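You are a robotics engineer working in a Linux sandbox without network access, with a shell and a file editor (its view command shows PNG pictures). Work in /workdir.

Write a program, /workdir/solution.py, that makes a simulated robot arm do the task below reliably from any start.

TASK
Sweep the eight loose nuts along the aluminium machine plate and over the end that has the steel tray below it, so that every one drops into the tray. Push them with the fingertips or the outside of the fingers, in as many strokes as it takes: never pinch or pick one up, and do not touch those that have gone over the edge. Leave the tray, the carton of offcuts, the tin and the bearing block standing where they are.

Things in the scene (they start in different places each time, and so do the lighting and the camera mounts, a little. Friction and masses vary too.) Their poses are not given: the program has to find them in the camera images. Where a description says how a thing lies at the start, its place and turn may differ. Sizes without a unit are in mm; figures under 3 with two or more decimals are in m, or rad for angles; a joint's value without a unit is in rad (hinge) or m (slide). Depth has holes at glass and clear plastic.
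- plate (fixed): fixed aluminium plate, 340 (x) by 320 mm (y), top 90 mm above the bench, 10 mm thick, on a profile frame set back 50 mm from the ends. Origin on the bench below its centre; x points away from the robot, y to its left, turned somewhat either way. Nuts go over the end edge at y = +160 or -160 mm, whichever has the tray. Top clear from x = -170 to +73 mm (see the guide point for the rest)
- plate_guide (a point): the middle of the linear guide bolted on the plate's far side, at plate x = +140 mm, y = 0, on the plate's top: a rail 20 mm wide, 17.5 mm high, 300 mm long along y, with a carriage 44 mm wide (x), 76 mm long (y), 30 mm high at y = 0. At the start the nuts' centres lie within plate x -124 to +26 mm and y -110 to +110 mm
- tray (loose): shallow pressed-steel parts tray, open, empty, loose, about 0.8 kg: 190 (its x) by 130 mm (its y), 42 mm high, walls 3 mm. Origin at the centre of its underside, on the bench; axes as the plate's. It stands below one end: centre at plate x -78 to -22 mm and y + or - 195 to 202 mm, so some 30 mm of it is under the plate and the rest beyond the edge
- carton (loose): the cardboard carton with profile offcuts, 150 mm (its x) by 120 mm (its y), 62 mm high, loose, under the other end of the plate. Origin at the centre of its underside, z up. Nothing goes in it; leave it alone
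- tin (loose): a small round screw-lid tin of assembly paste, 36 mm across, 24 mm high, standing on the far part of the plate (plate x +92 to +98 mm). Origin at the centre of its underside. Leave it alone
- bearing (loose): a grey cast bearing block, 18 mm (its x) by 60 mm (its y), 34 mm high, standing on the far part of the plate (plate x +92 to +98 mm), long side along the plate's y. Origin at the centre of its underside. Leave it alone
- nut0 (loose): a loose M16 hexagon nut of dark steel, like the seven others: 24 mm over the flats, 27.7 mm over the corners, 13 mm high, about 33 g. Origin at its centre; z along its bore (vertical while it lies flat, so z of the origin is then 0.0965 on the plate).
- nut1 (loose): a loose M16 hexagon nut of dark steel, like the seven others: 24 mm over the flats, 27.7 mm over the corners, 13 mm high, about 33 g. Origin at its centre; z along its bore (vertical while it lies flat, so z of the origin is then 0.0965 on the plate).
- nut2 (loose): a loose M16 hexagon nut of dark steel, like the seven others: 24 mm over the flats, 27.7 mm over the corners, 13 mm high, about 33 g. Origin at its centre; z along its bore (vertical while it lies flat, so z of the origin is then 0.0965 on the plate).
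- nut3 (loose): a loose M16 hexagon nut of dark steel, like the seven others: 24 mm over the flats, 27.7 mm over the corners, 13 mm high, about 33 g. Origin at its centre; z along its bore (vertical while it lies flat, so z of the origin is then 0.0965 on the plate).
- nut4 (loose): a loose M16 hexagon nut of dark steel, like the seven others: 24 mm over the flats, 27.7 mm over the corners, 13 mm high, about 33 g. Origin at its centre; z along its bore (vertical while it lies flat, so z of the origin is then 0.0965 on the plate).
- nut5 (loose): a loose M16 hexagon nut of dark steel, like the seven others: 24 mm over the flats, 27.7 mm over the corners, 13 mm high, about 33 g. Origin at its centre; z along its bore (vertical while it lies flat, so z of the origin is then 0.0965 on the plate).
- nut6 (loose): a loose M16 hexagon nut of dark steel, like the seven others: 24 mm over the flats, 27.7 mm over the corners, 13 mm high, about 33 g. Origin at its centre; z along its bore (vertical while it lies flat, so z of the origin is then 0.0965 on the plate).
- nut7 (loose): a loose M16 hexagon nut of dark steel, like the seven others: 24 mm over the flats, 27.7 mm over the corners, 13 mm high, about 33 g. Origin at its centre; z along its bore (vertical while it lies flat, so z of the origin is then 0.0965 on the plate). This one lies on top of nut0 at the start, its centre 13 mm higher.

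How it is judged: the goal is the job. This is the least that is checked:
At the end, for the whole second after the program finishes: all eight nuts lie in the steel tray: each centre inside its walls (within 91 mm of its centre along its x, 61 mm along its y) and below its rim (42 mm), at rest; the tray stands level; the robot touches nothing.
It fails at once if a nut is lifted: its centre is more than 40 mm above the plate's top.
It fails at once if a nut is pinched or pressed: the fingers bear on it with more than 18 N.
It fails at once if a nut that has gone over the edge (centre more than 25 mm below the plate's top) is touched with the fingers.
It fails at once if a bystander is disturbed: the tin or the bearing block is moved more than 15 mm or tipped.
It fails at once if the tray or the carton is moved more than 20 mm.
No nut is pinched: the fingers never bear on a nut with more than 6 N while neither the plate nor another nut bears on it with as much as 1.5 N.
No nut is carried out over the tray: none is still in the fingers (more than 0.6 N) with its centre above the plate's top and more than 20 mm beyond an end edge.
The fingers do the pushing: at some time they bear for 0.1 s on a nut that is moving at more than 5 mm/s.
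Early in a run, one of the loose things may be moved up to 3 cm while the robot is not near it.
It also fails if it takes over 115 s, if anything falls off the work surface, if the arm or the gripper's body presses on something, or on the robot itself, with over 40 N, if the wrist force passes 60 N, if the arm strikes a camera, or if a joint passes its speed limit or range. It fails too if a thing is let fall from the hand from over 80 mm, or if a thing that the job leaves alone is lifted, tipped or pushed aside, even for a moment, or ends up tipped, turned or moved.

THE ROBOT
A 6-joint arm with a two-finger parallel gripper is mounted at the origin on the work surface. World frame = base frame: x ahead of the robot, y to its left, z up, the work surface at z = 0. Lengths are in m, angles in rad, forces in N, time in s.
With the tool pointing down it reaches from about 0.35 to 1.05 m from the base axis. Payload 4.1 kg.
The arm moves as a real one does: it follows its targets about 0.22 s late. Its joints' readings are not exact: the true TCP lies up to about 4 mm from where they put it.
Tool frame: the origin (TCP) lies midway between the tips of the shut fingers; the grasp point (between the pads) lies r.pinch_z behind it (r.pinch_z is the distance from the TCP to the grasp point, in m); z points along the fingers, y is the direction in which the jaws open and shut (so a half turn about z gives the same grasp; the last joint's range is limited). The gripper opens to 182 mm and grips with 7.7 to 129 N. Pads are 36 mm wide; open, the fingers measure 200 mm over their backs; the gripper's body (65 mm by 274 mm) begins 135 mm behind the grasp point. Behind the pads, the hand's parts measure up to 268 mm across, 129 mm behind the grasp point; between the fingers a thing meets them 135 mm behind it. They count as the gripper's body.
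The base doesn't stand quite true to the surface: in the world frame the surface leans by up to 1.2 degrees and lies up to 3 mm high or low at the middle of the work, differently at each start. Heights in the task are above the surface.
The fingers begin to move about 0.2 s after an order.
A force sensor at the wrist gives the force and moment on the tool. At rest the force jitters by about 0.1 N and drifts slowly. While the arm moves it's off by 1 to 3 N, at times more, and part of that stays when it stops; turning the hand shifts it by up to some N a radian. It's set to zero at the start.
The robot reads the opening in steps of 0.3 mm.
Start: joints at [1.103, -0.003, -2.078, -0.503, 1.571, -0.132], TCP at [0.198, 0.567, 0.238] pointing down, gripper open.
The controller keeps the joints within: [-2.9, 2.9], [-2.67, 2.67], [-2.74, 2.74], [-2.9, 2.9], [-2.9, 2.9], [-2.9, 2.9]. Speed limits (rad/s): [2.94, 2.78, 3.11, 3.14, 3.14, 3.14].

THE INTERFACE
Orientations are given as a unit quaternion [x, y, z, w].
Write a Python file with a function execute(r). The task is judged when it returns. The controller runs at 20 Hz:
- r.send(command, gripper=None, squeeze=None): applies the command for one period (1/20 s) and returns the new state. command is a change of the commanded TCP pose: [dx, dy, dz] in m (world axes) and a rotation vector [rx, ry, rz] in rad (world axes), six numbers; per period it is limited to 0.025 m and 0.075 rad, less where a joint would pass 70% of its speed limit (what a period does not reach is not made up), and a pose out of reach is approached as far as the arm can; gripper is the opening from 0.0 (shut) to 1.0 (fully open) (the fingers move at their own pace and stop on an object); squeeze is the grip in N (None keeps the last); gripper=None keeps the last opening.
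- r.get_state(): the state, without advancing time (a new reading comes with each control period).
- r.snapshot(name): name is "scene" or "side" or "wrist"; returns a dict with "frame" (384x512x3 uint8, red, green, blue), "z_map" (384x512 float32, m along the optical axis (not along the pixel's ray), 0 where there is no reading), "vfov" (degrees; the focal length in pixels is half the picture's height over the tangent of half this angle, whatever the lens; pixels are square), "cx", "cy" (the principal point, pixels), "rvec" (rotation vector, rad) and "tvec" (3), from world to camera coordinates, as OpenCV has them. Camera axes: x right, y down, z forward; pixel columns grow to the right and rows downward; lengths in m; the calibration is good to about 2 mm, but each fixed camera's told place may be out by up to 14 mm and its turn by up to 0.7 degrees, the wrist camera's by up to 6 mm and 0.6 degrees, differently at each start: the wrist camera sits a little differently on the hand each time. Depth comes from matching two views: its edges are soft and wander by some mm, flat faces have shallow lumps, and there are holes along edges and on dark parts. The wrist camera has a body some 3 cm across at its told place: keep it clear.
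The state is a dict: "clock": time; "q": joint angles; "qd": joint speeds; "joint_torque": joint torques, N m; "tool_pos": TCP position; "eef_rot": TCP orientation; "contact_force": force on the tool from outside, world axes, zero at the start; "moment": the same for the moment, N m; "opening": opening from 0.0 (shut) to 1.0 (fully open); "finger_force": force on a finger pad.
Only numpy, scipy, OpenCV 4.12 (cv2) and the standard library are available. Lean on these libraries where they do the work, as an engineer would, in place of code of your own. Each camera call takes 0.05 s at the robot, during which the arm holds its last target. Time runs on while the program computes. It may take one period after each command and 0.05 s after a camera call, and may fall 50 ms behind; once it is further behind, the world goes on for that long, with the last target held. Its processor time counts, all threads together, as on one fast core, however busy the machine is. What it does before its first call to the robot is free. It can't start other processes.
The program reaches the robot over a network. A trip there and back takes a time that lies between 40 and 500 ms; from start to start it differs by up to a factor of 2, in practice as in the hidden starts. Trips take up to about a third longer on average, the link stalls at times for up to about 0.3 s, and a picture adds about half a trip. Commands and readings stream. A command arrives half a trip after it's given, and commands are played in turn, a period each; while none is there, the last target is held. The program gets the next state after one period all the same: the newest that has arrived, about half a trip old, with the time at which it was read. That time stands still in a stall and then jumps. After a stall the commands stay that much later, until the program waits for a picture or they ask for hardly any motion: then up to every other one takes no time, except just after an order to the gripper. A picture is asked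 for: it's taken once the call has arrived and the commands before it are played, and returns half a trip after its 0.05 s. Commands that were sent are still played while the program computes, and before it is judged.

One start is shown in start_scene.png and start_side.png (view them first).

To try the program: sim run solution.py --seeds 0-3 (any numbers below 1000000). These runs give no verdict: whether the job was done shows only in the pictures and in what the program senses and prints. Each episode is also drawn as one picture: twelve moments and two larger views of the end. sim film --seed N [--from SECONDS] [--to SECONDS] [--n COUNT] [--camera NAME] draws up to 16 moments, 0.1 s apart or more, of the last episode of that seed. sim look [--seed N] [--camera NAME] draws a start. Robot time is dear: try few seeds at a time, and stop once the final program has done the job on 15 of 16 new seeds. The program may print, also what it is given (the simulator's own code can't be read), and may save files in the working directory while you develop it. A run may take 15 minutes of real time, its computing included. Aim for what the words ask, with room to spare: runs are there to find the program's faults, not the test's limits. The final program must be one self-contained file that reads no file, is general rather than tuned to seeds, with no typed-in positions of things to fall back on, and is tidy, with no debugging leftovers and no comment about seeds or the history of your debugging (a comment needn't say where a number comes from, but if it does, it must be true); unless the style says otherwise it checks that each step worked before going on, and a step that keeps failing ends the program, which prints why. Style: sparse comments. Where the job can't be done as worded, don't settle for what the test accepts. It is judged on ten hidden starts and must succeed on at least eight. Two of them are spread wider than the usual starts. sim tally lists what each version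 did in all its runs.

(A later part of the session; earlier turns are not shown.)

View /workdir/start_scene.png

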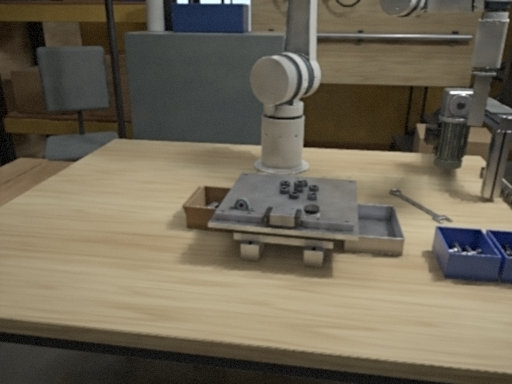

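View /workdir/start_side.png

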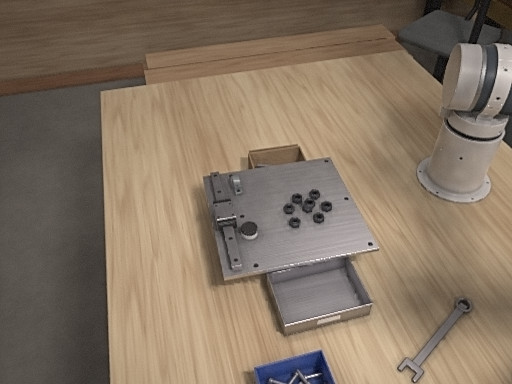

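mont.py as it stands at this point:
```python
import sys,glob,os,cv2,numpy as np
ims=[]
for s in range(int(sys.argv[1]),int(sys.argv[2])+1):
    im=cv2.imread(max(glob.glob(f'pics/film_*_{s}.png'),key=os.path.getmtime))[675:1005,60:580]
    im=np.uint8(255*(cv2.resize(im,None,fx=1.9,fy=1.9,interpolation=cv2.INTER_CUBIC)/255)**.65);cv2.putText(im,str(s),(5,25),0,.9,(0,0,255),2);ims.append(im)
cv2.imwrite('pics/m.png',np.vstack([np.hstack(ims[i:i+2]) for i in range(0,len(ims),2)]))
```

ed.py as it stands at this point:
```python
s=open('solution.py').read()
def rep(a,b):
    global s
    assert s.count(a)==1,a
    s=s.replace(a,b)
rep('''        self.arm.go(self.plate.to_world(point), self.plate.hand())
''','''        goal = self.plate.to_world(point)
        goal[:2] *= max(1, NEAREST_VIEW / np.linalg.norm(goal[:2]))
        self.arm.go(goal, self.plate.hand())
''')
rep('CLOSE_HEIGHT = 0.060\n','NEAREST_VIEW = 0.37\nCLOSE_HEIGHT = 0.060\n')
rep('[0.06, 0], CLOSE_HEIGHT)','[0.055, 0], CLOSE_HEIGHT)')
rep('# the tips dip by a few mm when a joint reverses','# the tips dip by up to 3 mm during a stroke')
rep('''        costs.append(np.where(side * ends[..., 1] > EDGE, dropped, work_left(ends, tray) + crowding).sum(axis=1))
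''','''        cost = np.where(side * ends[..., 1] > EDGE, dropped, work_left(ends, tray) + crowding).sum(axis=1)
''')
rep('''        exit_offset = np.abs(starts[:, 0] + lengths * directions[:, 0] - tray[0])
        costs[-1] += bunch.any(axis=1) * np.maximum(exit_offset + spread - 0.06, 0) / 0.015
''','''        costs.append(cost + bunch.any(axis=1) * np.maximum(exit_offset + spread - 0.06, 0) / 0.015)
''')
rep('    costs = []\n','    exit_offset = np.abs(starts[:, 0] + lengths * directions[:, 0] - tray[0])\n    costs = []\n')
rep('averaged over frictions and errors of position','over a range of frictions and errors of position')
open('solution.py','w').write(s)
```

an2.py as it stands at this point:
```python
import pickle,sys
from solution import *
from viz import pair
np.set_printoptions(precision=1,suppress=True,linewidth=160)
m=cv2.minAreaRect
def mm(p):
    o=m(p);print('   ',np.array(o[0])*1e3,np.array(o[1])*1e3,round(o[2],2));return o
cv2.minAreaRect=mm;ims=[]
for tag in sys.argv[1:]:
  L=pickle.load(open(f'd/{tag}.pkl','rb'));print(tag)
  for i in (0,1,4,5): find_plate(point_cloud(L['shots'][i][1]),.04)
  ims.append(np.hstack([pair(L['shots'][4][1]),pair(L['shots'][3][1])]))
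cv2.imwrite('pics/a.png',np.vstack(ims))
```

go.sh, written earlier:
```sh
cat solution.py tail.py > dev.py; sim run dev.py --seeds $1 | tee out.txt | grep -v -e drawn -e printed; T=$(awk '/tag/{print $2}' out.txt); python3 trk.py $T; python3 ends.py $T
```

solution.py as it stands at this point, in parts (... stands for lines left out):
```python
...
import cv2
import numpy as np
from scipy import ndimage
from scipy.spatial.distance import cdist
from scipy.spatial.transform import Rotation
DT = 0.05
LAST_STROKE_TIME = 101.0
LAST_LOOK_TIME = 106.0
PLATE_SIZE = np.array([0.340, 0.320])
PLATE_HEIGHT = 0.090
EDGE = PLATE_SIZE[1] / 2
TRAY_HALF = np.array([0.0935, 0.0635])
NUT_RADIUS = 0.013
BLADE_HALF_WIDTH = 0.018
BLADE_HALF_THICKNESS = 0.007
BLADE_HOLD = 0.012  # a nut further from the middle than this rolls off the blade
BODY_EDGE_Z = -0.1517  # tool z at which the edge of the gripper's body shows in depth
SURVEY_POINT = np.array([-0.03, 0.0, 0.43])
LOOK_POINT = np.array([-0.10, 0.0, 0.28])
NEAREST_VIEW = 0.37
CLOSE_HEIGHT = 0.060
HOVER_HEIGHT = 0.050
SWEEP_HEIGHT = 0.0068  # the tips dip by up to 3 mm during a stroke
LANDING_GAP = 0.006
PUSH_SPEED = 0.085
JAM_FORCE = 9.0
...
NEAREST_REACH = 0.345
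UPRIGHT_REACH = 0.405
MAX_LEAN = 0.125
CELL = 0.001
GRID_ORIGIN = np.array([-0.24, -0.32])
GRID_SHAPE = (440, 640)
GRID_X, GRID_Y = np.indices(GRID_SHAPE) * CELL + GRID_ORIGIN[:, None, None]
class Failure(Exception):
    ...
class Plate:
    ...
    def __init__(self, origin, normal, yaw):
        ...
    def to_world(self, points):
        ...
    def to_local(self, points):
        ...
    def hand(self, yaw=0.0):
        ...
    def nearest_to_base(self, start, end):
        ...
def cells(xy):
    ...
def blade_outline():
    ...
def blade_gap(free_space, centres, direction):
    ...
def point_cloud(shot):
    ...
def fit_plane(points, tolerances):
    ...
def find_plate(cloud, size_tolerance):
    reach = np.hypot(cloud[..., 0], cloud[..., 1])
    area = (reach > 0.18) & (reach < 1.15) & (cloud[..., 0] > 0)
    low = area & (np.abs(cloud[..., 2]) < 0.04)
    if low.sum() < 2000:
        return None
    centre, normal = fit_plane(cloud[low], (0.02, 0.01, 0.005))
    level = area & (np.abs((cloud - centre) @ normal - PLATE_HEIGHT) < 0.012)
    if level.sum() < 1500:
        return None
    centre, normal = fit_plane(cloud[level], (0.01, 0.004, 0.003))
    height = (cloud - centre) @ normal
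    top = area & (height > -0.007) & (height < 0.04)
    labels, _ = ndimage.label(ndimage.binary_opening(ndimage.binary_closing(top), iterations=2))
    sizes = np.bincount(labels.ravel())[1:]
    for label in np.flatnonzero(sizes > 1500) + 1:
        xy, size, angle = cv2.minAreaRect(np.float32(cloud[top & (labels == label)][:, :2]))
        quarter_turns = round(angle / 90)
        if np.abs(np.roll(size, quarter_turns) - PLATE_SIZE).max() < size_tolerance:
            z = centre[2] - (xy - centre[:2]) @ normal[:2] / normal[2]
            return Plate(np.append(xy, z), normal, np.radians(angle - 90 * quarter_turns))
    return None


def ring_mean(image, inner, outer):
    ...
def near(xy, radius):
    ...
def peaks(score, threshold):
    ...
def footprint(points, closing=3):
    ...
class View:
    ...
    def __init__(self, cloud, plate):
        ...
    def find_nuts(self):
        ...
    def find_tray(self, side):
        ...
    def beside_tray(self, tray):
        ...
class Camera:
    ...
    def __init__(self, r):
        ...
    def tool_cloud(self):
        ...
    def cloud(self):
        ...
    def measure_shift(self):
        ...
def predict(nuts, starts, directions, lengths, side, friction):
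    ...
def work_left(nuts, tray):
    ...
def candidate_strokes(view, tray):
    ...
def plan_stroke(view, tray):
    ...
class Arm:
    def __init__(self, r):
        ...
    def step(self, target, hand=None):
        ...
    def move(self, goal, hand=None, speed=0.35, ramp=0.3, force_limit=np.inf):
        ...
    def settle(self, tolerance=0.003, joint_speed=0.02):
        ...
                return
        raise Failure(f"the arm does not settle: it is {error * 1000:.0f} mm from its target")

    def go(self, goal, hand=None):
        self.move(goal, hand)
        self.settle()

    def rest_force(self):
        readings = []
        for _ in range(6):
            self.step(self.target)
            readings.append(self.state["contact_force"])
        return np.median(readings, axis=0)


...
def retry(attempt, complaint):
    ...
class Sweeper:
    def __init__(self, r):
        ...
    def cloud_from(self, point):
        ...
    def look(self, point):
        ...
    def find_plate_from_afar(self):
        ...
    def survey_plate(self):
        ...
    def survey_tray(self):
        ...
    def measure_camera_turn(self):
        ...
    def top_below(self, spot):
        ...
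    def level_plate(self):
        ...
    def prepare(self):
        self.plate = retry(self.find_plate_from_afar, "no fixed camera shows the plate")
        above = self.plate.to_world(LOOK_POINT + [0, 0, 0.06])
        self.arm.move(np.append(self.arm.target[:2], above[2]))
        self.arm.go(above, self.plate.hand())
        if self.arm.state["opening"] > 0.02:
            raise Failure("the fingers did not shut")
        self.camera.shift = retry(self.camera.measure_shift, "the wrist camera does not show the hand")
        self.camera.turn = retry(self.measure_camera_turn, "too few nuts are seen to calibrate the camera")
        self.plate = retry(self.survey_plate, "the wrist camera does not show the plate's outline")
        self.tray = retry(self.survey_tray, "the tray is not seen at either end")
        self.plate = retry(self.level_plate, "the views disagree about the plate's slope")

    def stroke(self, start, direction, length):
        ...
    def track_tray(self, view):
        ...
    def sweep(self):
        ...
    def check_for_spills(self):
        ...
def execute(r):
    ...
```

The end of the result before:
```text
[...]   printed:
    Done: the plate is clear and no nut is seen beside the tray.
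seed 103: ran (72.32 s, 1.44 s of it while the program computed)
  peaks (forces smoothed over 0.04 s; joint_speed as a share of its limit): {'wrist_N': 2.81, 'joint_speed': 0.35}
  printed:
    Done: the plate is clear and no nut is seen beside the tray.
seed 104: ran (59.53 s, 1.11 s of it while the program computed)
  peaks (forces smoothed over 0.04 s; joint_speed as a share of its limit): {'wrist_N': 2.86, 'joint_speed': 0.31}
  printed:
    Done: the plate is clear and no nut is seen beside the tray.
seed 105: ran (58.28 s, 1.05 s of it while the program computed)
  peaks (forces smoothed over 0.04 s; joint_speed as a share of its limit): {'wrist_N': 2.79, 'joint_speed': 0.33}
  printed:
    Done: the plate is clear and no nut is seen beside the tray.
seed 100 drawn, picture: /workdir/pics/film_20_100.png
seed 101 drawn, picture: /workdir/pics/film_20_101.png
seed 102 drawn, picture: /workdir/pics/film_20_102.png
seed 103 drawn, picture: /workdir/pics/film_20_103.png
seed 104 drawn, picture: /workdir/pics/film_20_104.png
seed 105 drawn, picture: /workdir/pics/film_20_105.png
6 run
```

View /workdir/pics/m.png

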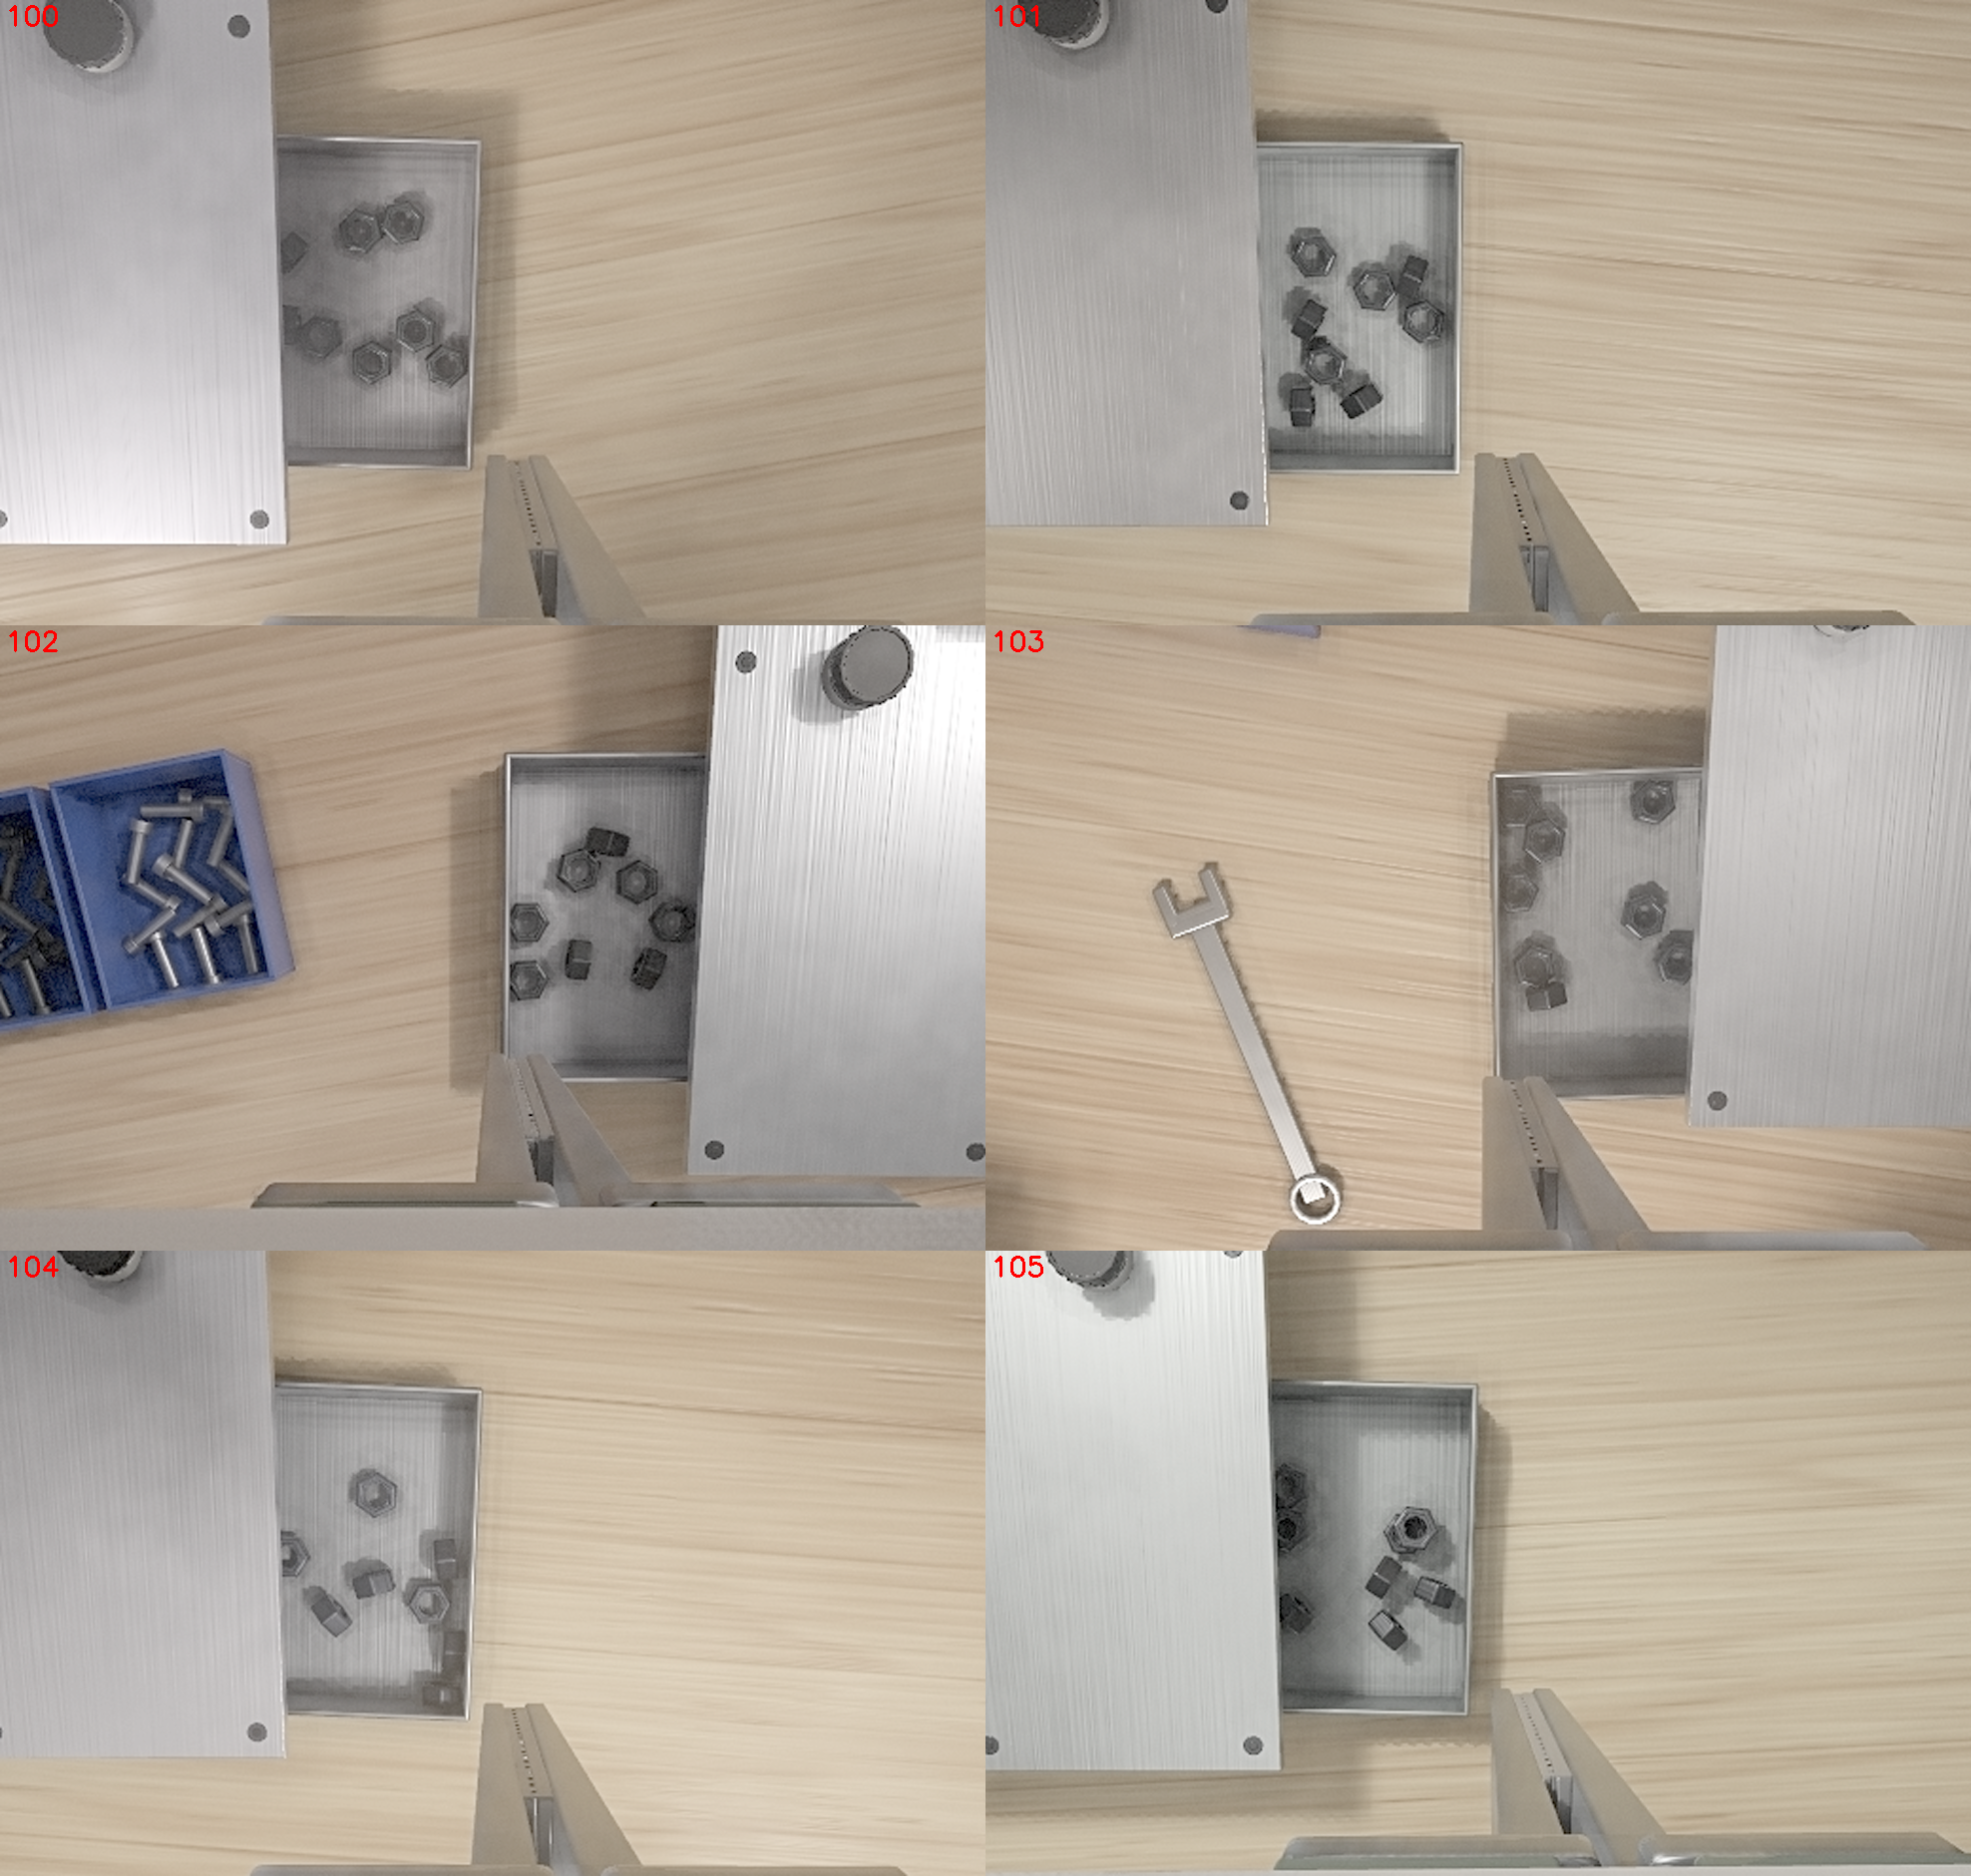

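```bash
cd /workdir; python3 - <<'E'
s=open('solution.py').read()
a=s.index('\n    def rest_force');b=s.index('\n\n# The job')
open('solution.py','w').write(s[:a]+s[b:])
E
grep -c rest_force solution.py; grep -n -B6 -A2 '# The job' solution.py; sim run solution.py --seeds 106-111 | grep -v -e drawn -e printed; python3 mont.py 106 111
```

View /workdir/pics/m.png

```text
0
385-
386-    def go(self, goal, hand=None):
387-        self.move(goal, hand)
388-        self.settle()
389-
390-
391:# The job
392-
393-def retry(attempt, complaint):
seed 106: ran (63.49 s, 1.22 s of it while the program computed)
  peaks (forces smoothed over 0.04 s; joint_speed as a share of its limit): {'wrist_N': 2.79, 'joint_speed': 0.33}
    Done: the plate is clear and no nut is seen beside the tray.
seed 107: ran (58.61 s, 1.02 s of it while the program computed)
  peaks (forces smoothed over 0.04 s; joint_speed as a share of its limit): {'wrist_N': 2.78, 'joint_speed': 0.41}
    Done: the plate is clear and no nut is seen beside the tray.
seed 108: ran (64.78 s, 1.18 s of it while the program computed)
  peaks (forces smoothed over 0.04 s; joint_speed as a share of its limit): {'wrist_N': 2.72, 'joint_speed': 0.42}
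    Done: the plate is clear and no nut is seen beside the tray.
seed 109: ran (68.0 s, 1.3 s of it while the program computed)
  peaks (forces smoothed over 0.04 s; joint_speed as a share of its limit): {'wrist_N': 2.73, 'joint_speed': 0.33}
    Done: the plate is clear and no nut is seen beside the tray.
seed 110: ran (7.32 s)
  peaks (forces smoothed over 0.04 s; joint_speed as a share of its limit): {'wrist_N': 2.47, 'joint_speed': 0.27}
    Stopped: the plate is not where it was found.
seed 111: ran (59.73 s, 1.09 s of it while the program computed)
  peaks (forces smoothed over 0.04 s; joint_speed as a share of its limit): {'wrist_N': 2.79, 'joint_speed': 0.33}
    Done: the plate is clear and no nut is seen beside the tray.
6 run
```

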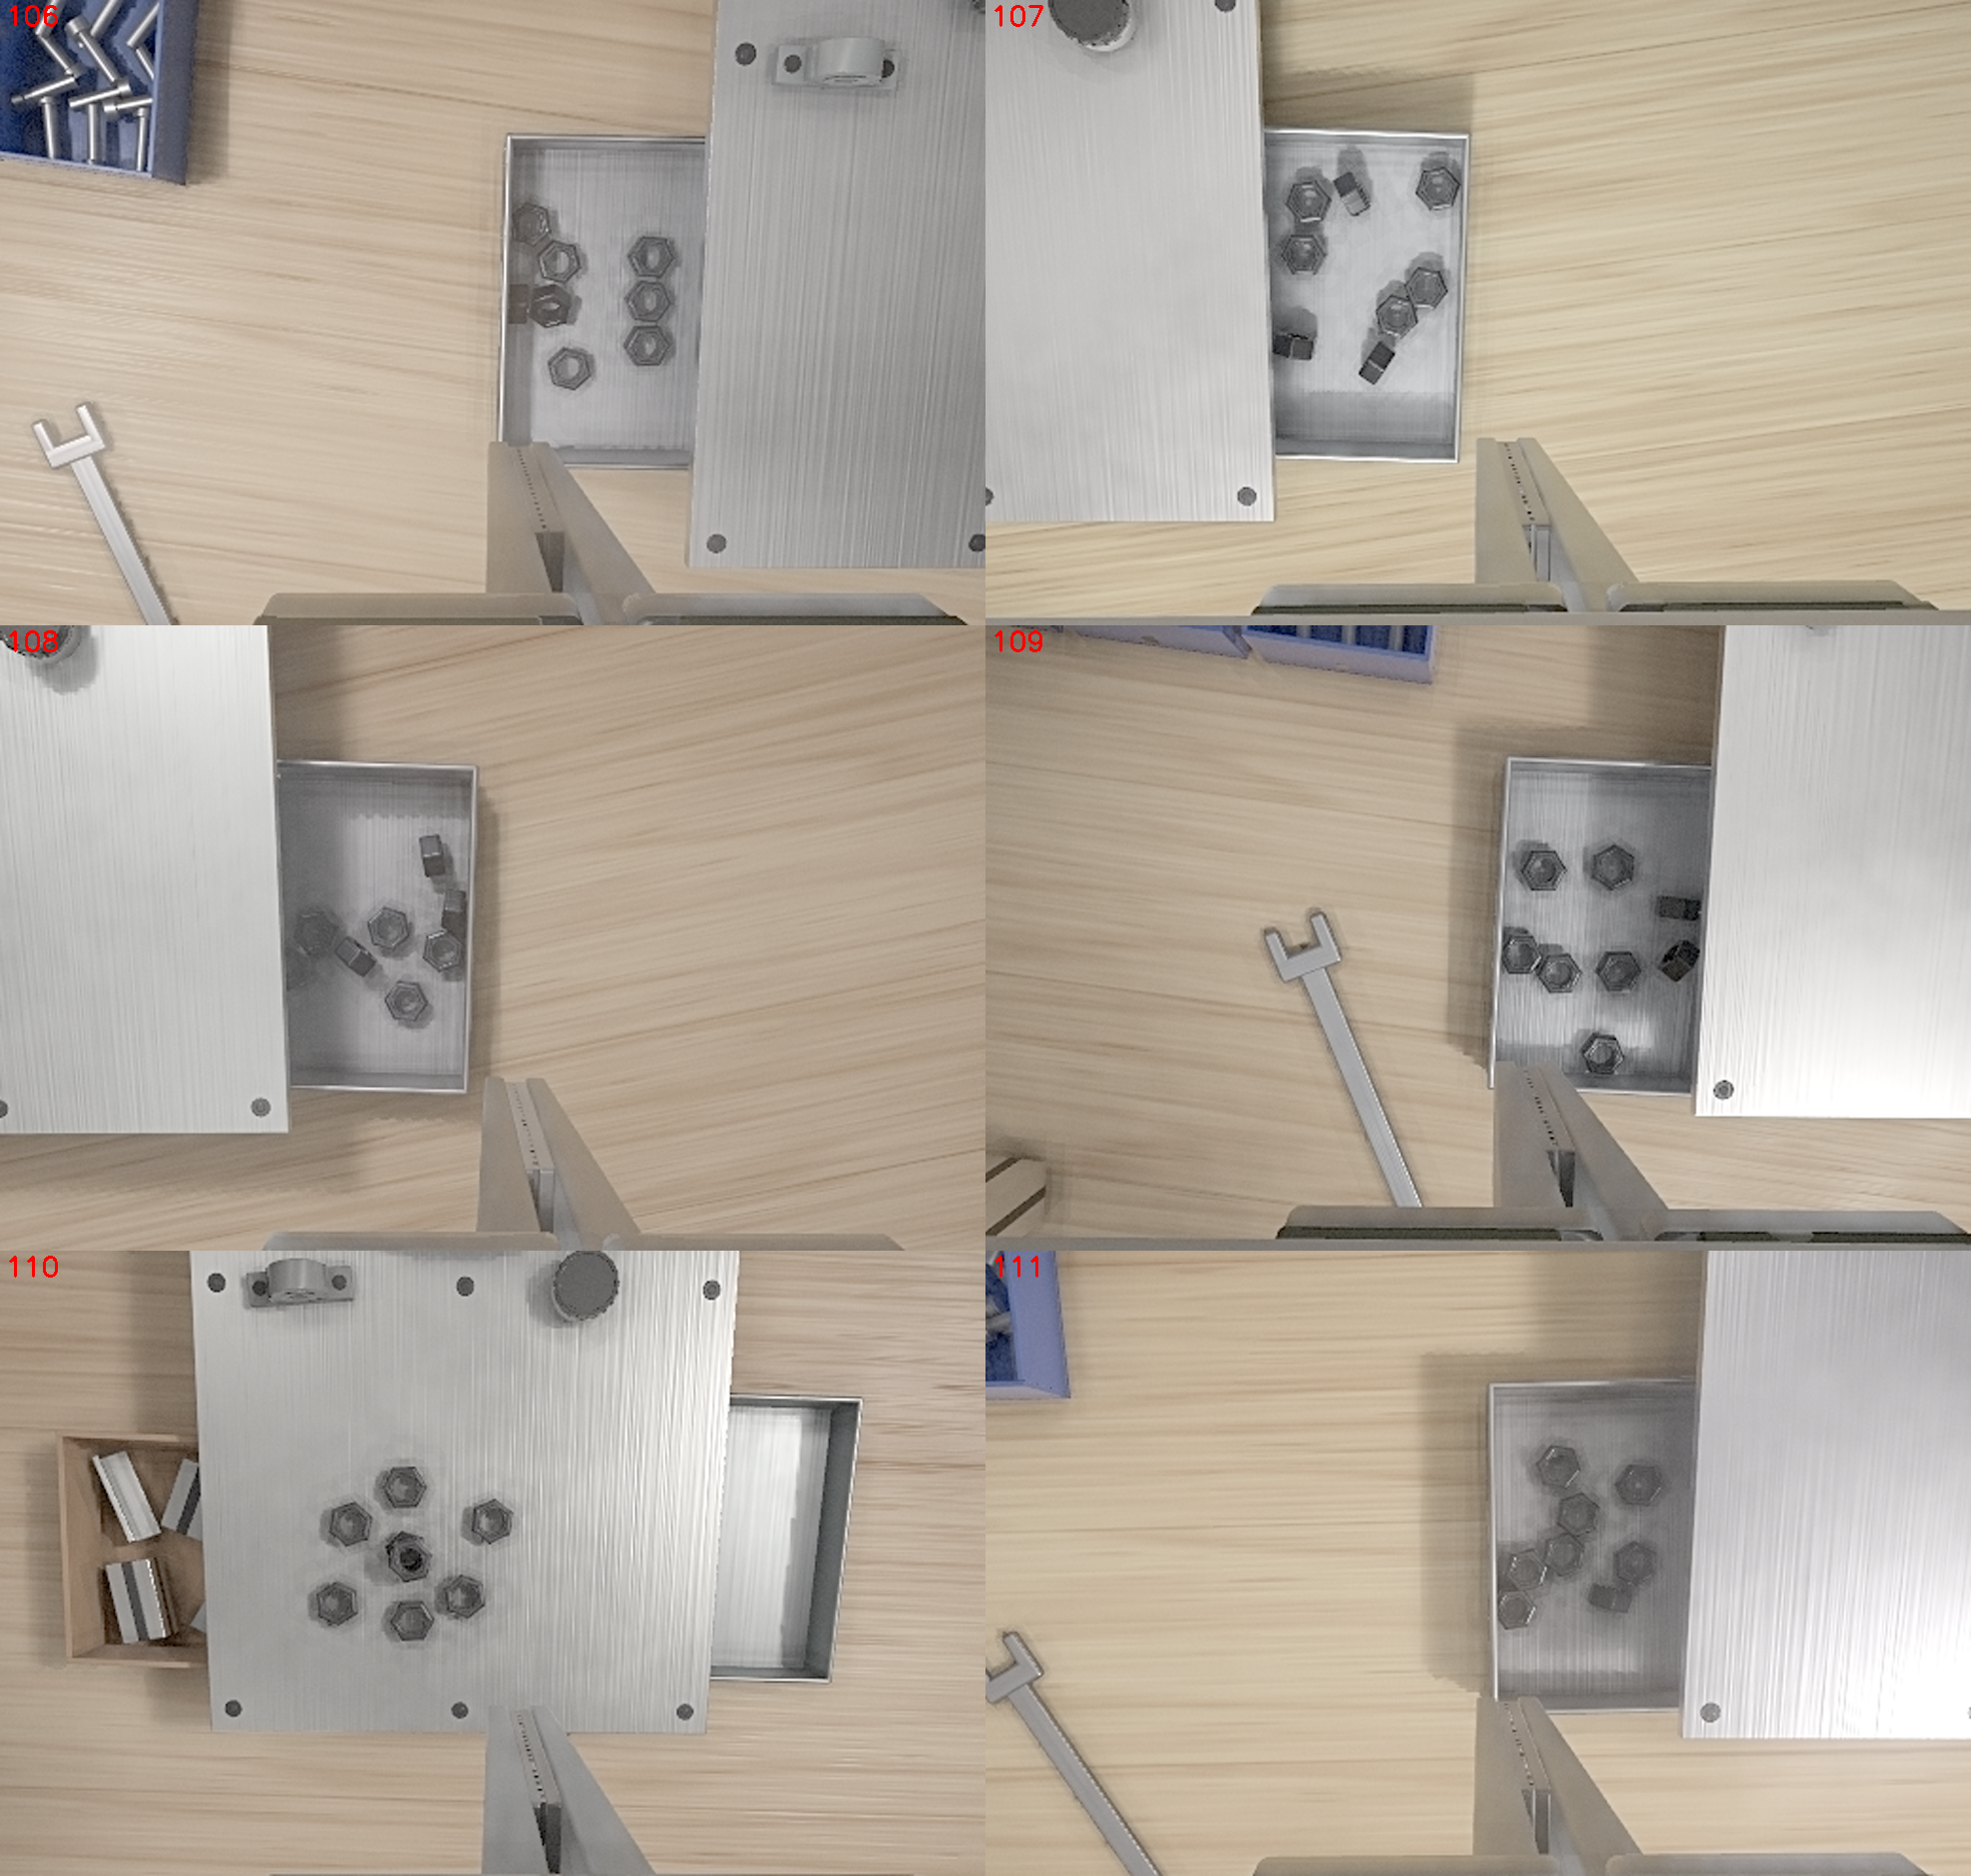

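```bash
cd /workdir; cat > ed.py <<'E'
s=open('solution.py').read()
def rep(a,b):
    global s
    assert s.count(a)==1,a
    s=s.replace(a,b)
rep('self.plate.to_world(LOOK_POINT + [0, 0, 0.06])','self.plate.to_world(SURVEY_POINT)')
rep('self.arm.move(np.append(self.arm.target[:2], above[2]))','self.arm.move(self.arm.target + [0, 0, 0.18])')
rep('''        self.camera.turn = retry(''','''        self.plate = retry(self.survey_plate, "the wrist camera does not show the plate's outline")
        self.camera.turn = retry(''')
rep('''calibrate the camera")
        self.plate = retry(self.survey_plate, "the wrist camera does not show the plate's outline")''','''calibrate the camera")
        self.plate = retry(self.survey_plate, "the calibrated camera does not show the plate's outline")''')
rep('''        above = self.plate.to_world(SURVEY_POINT)
''','');rep('self.arm.go(above,','self.arm.go(self.plate.to_world(SURVEY_POINT),')
rep('np.abs(cloud[..., 2]) < 0.04','np.abs(cloud[..., 2]) < 0.06')
open('solution.py','w').write(s)
E
python3 ed.py; bash go.sh 110 | grep -v '^    0\.\|before\|after'
cat > an2.py <<'E'
import pickle,glob
from solution import *
np.set_printoptions(precision=1,suppress=True,linewidth=160)
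m=cv2.minAreaRect;S=[]
def mm(p):
    o=m(p);S.append(np.roll(o[1],round(o[2]/90))*1e3);return o
cv2.minAreaRect=mm
for f in glob.glob('d/[0-9]*.pkl'):
  L=pickle.load(open(f,'rb'));S.clear();p=find_plate(point_cloud(L['shots'][0][1]),.04)
  for n,c,s in L['shots']:
    if s['tool_pos'][2]>.48:find_plate(point_cloud(c),.015)
  V=L['views'];W=[Plate(v['origin'],v['axes'][:,2],np.arctan2(v['axes'][1,0],v['axes'][0,0])).to_world(np.c_[v['nuts'],np.zeros(len(v['nuts']))])[:,:2] for v in V[:1]+[v for v in V if 'plan' in v][:1]]
  print(f,'coarse err',(p.origin-V[-1]['origin'])*1e3,*S,'nut moved %.0f'%(cdist(W[0],W[-1]).min(1).max()*1e3))
print(find_plate(point_cloud(pickle.load(open('d/p0.pkl','rb'))['scene']),.04).origin)
E
python3 an2.py
```

View /workdir/pics/e.png

```text
seed 110: ran (54.02 s, 1.13 s of it while the program computed)
  peaks (forces smoothed over 0.04 s; joint_speed as a share of its limit): {'wrist_N': 2.81, 'joint_speed': 0.32}
    level (array([89.7]), array([-17.4,  -5.3])) t 19.425 shift [5.1 0.  2.2] turn [0. 0. 0.] plate [590.2   1.7  90.1] [999.7  16.7  15.9] [-15.9  -1.5 999.9]
    21.6 n 7 tray [ -48. -194.] start [-84.2 108.4] dir [ 1.  -9.9] len 265 True
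    31.1 n 6 tray [ -48. -194.] start [-30.6  98.7] dir [ -0.4 -10. ] len 253 True
    40.3 n 1 tray [ -48. -194.] start [-124.5   31.5] dir [ 3.1 -9.5] len 200 True
    Done: the plate is clear and no nut is seen beside the tray.
    end 52.15
    tag 4580
1 run
4580 land err [-0.4  0.2] z first/min/max [7.7 6.4 8.3] lat [-2.7  1.1] short 1.7 dF 2.6
4580 land err [-0.4  0. ] z first/min/max [5.  5.  8.1] lat [-2.3  0.9] short 1.8 dF 2.1
4580 land err [-0.4  0.2] z first/min/max [5.5 4.2 8.6] lat [-3.5  1.1] short 2.0 dF 2.3
4580 q3 min -2.56 r min 0.465 tray/carton score [0.99, 0.3]
d/2140.pkl coarse err [-4.9  5.   8.8] [339.3 329.9] nut moved 0
d/2815.pkl coarse err [-2.3 -2.7 -5.8] [341.4 334.8] nut moved 0
d/797.pkl coarse err [-4.2 -9.1 -2.3] [344.4 325.6] nut moved 0
d/1250.pkl coarse err [ -4.7 -17.7   8.4] [339.5 335.6] nut moved 4
d/6039.pkl coarse err [  3.7   5.5 -18.4] [342.8 325.2] nut moved 3
d/4580.pkl coarse err [  1.8 -11.9  25.2] [339.1 329.2] [340.5 321.2] [341.1 320.3] [338. 320.] nut moved 2
d/3539.pkl coarse err [ 16.7   3.7 -10.2] [338.7 335.5] [338.3 320.1] nut moved 2
d/1932.pkl coarse err [5.2 3.5 3.4] [339.1 332.3] nut moved 5
d/542.pkl coarse err [  1.5 -12.4  -8.9] [339.2 337.8] nut moved 7
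d/9815.pkl coarse err [ 2.2 -2.2  1.7] [338.4 327.8] nut moved 4
d/3263.pkl coarse err [ 2.6 16.4  8.9] [338.6 324.5] nut moved 2
[0.5 0.1 0.1]
```

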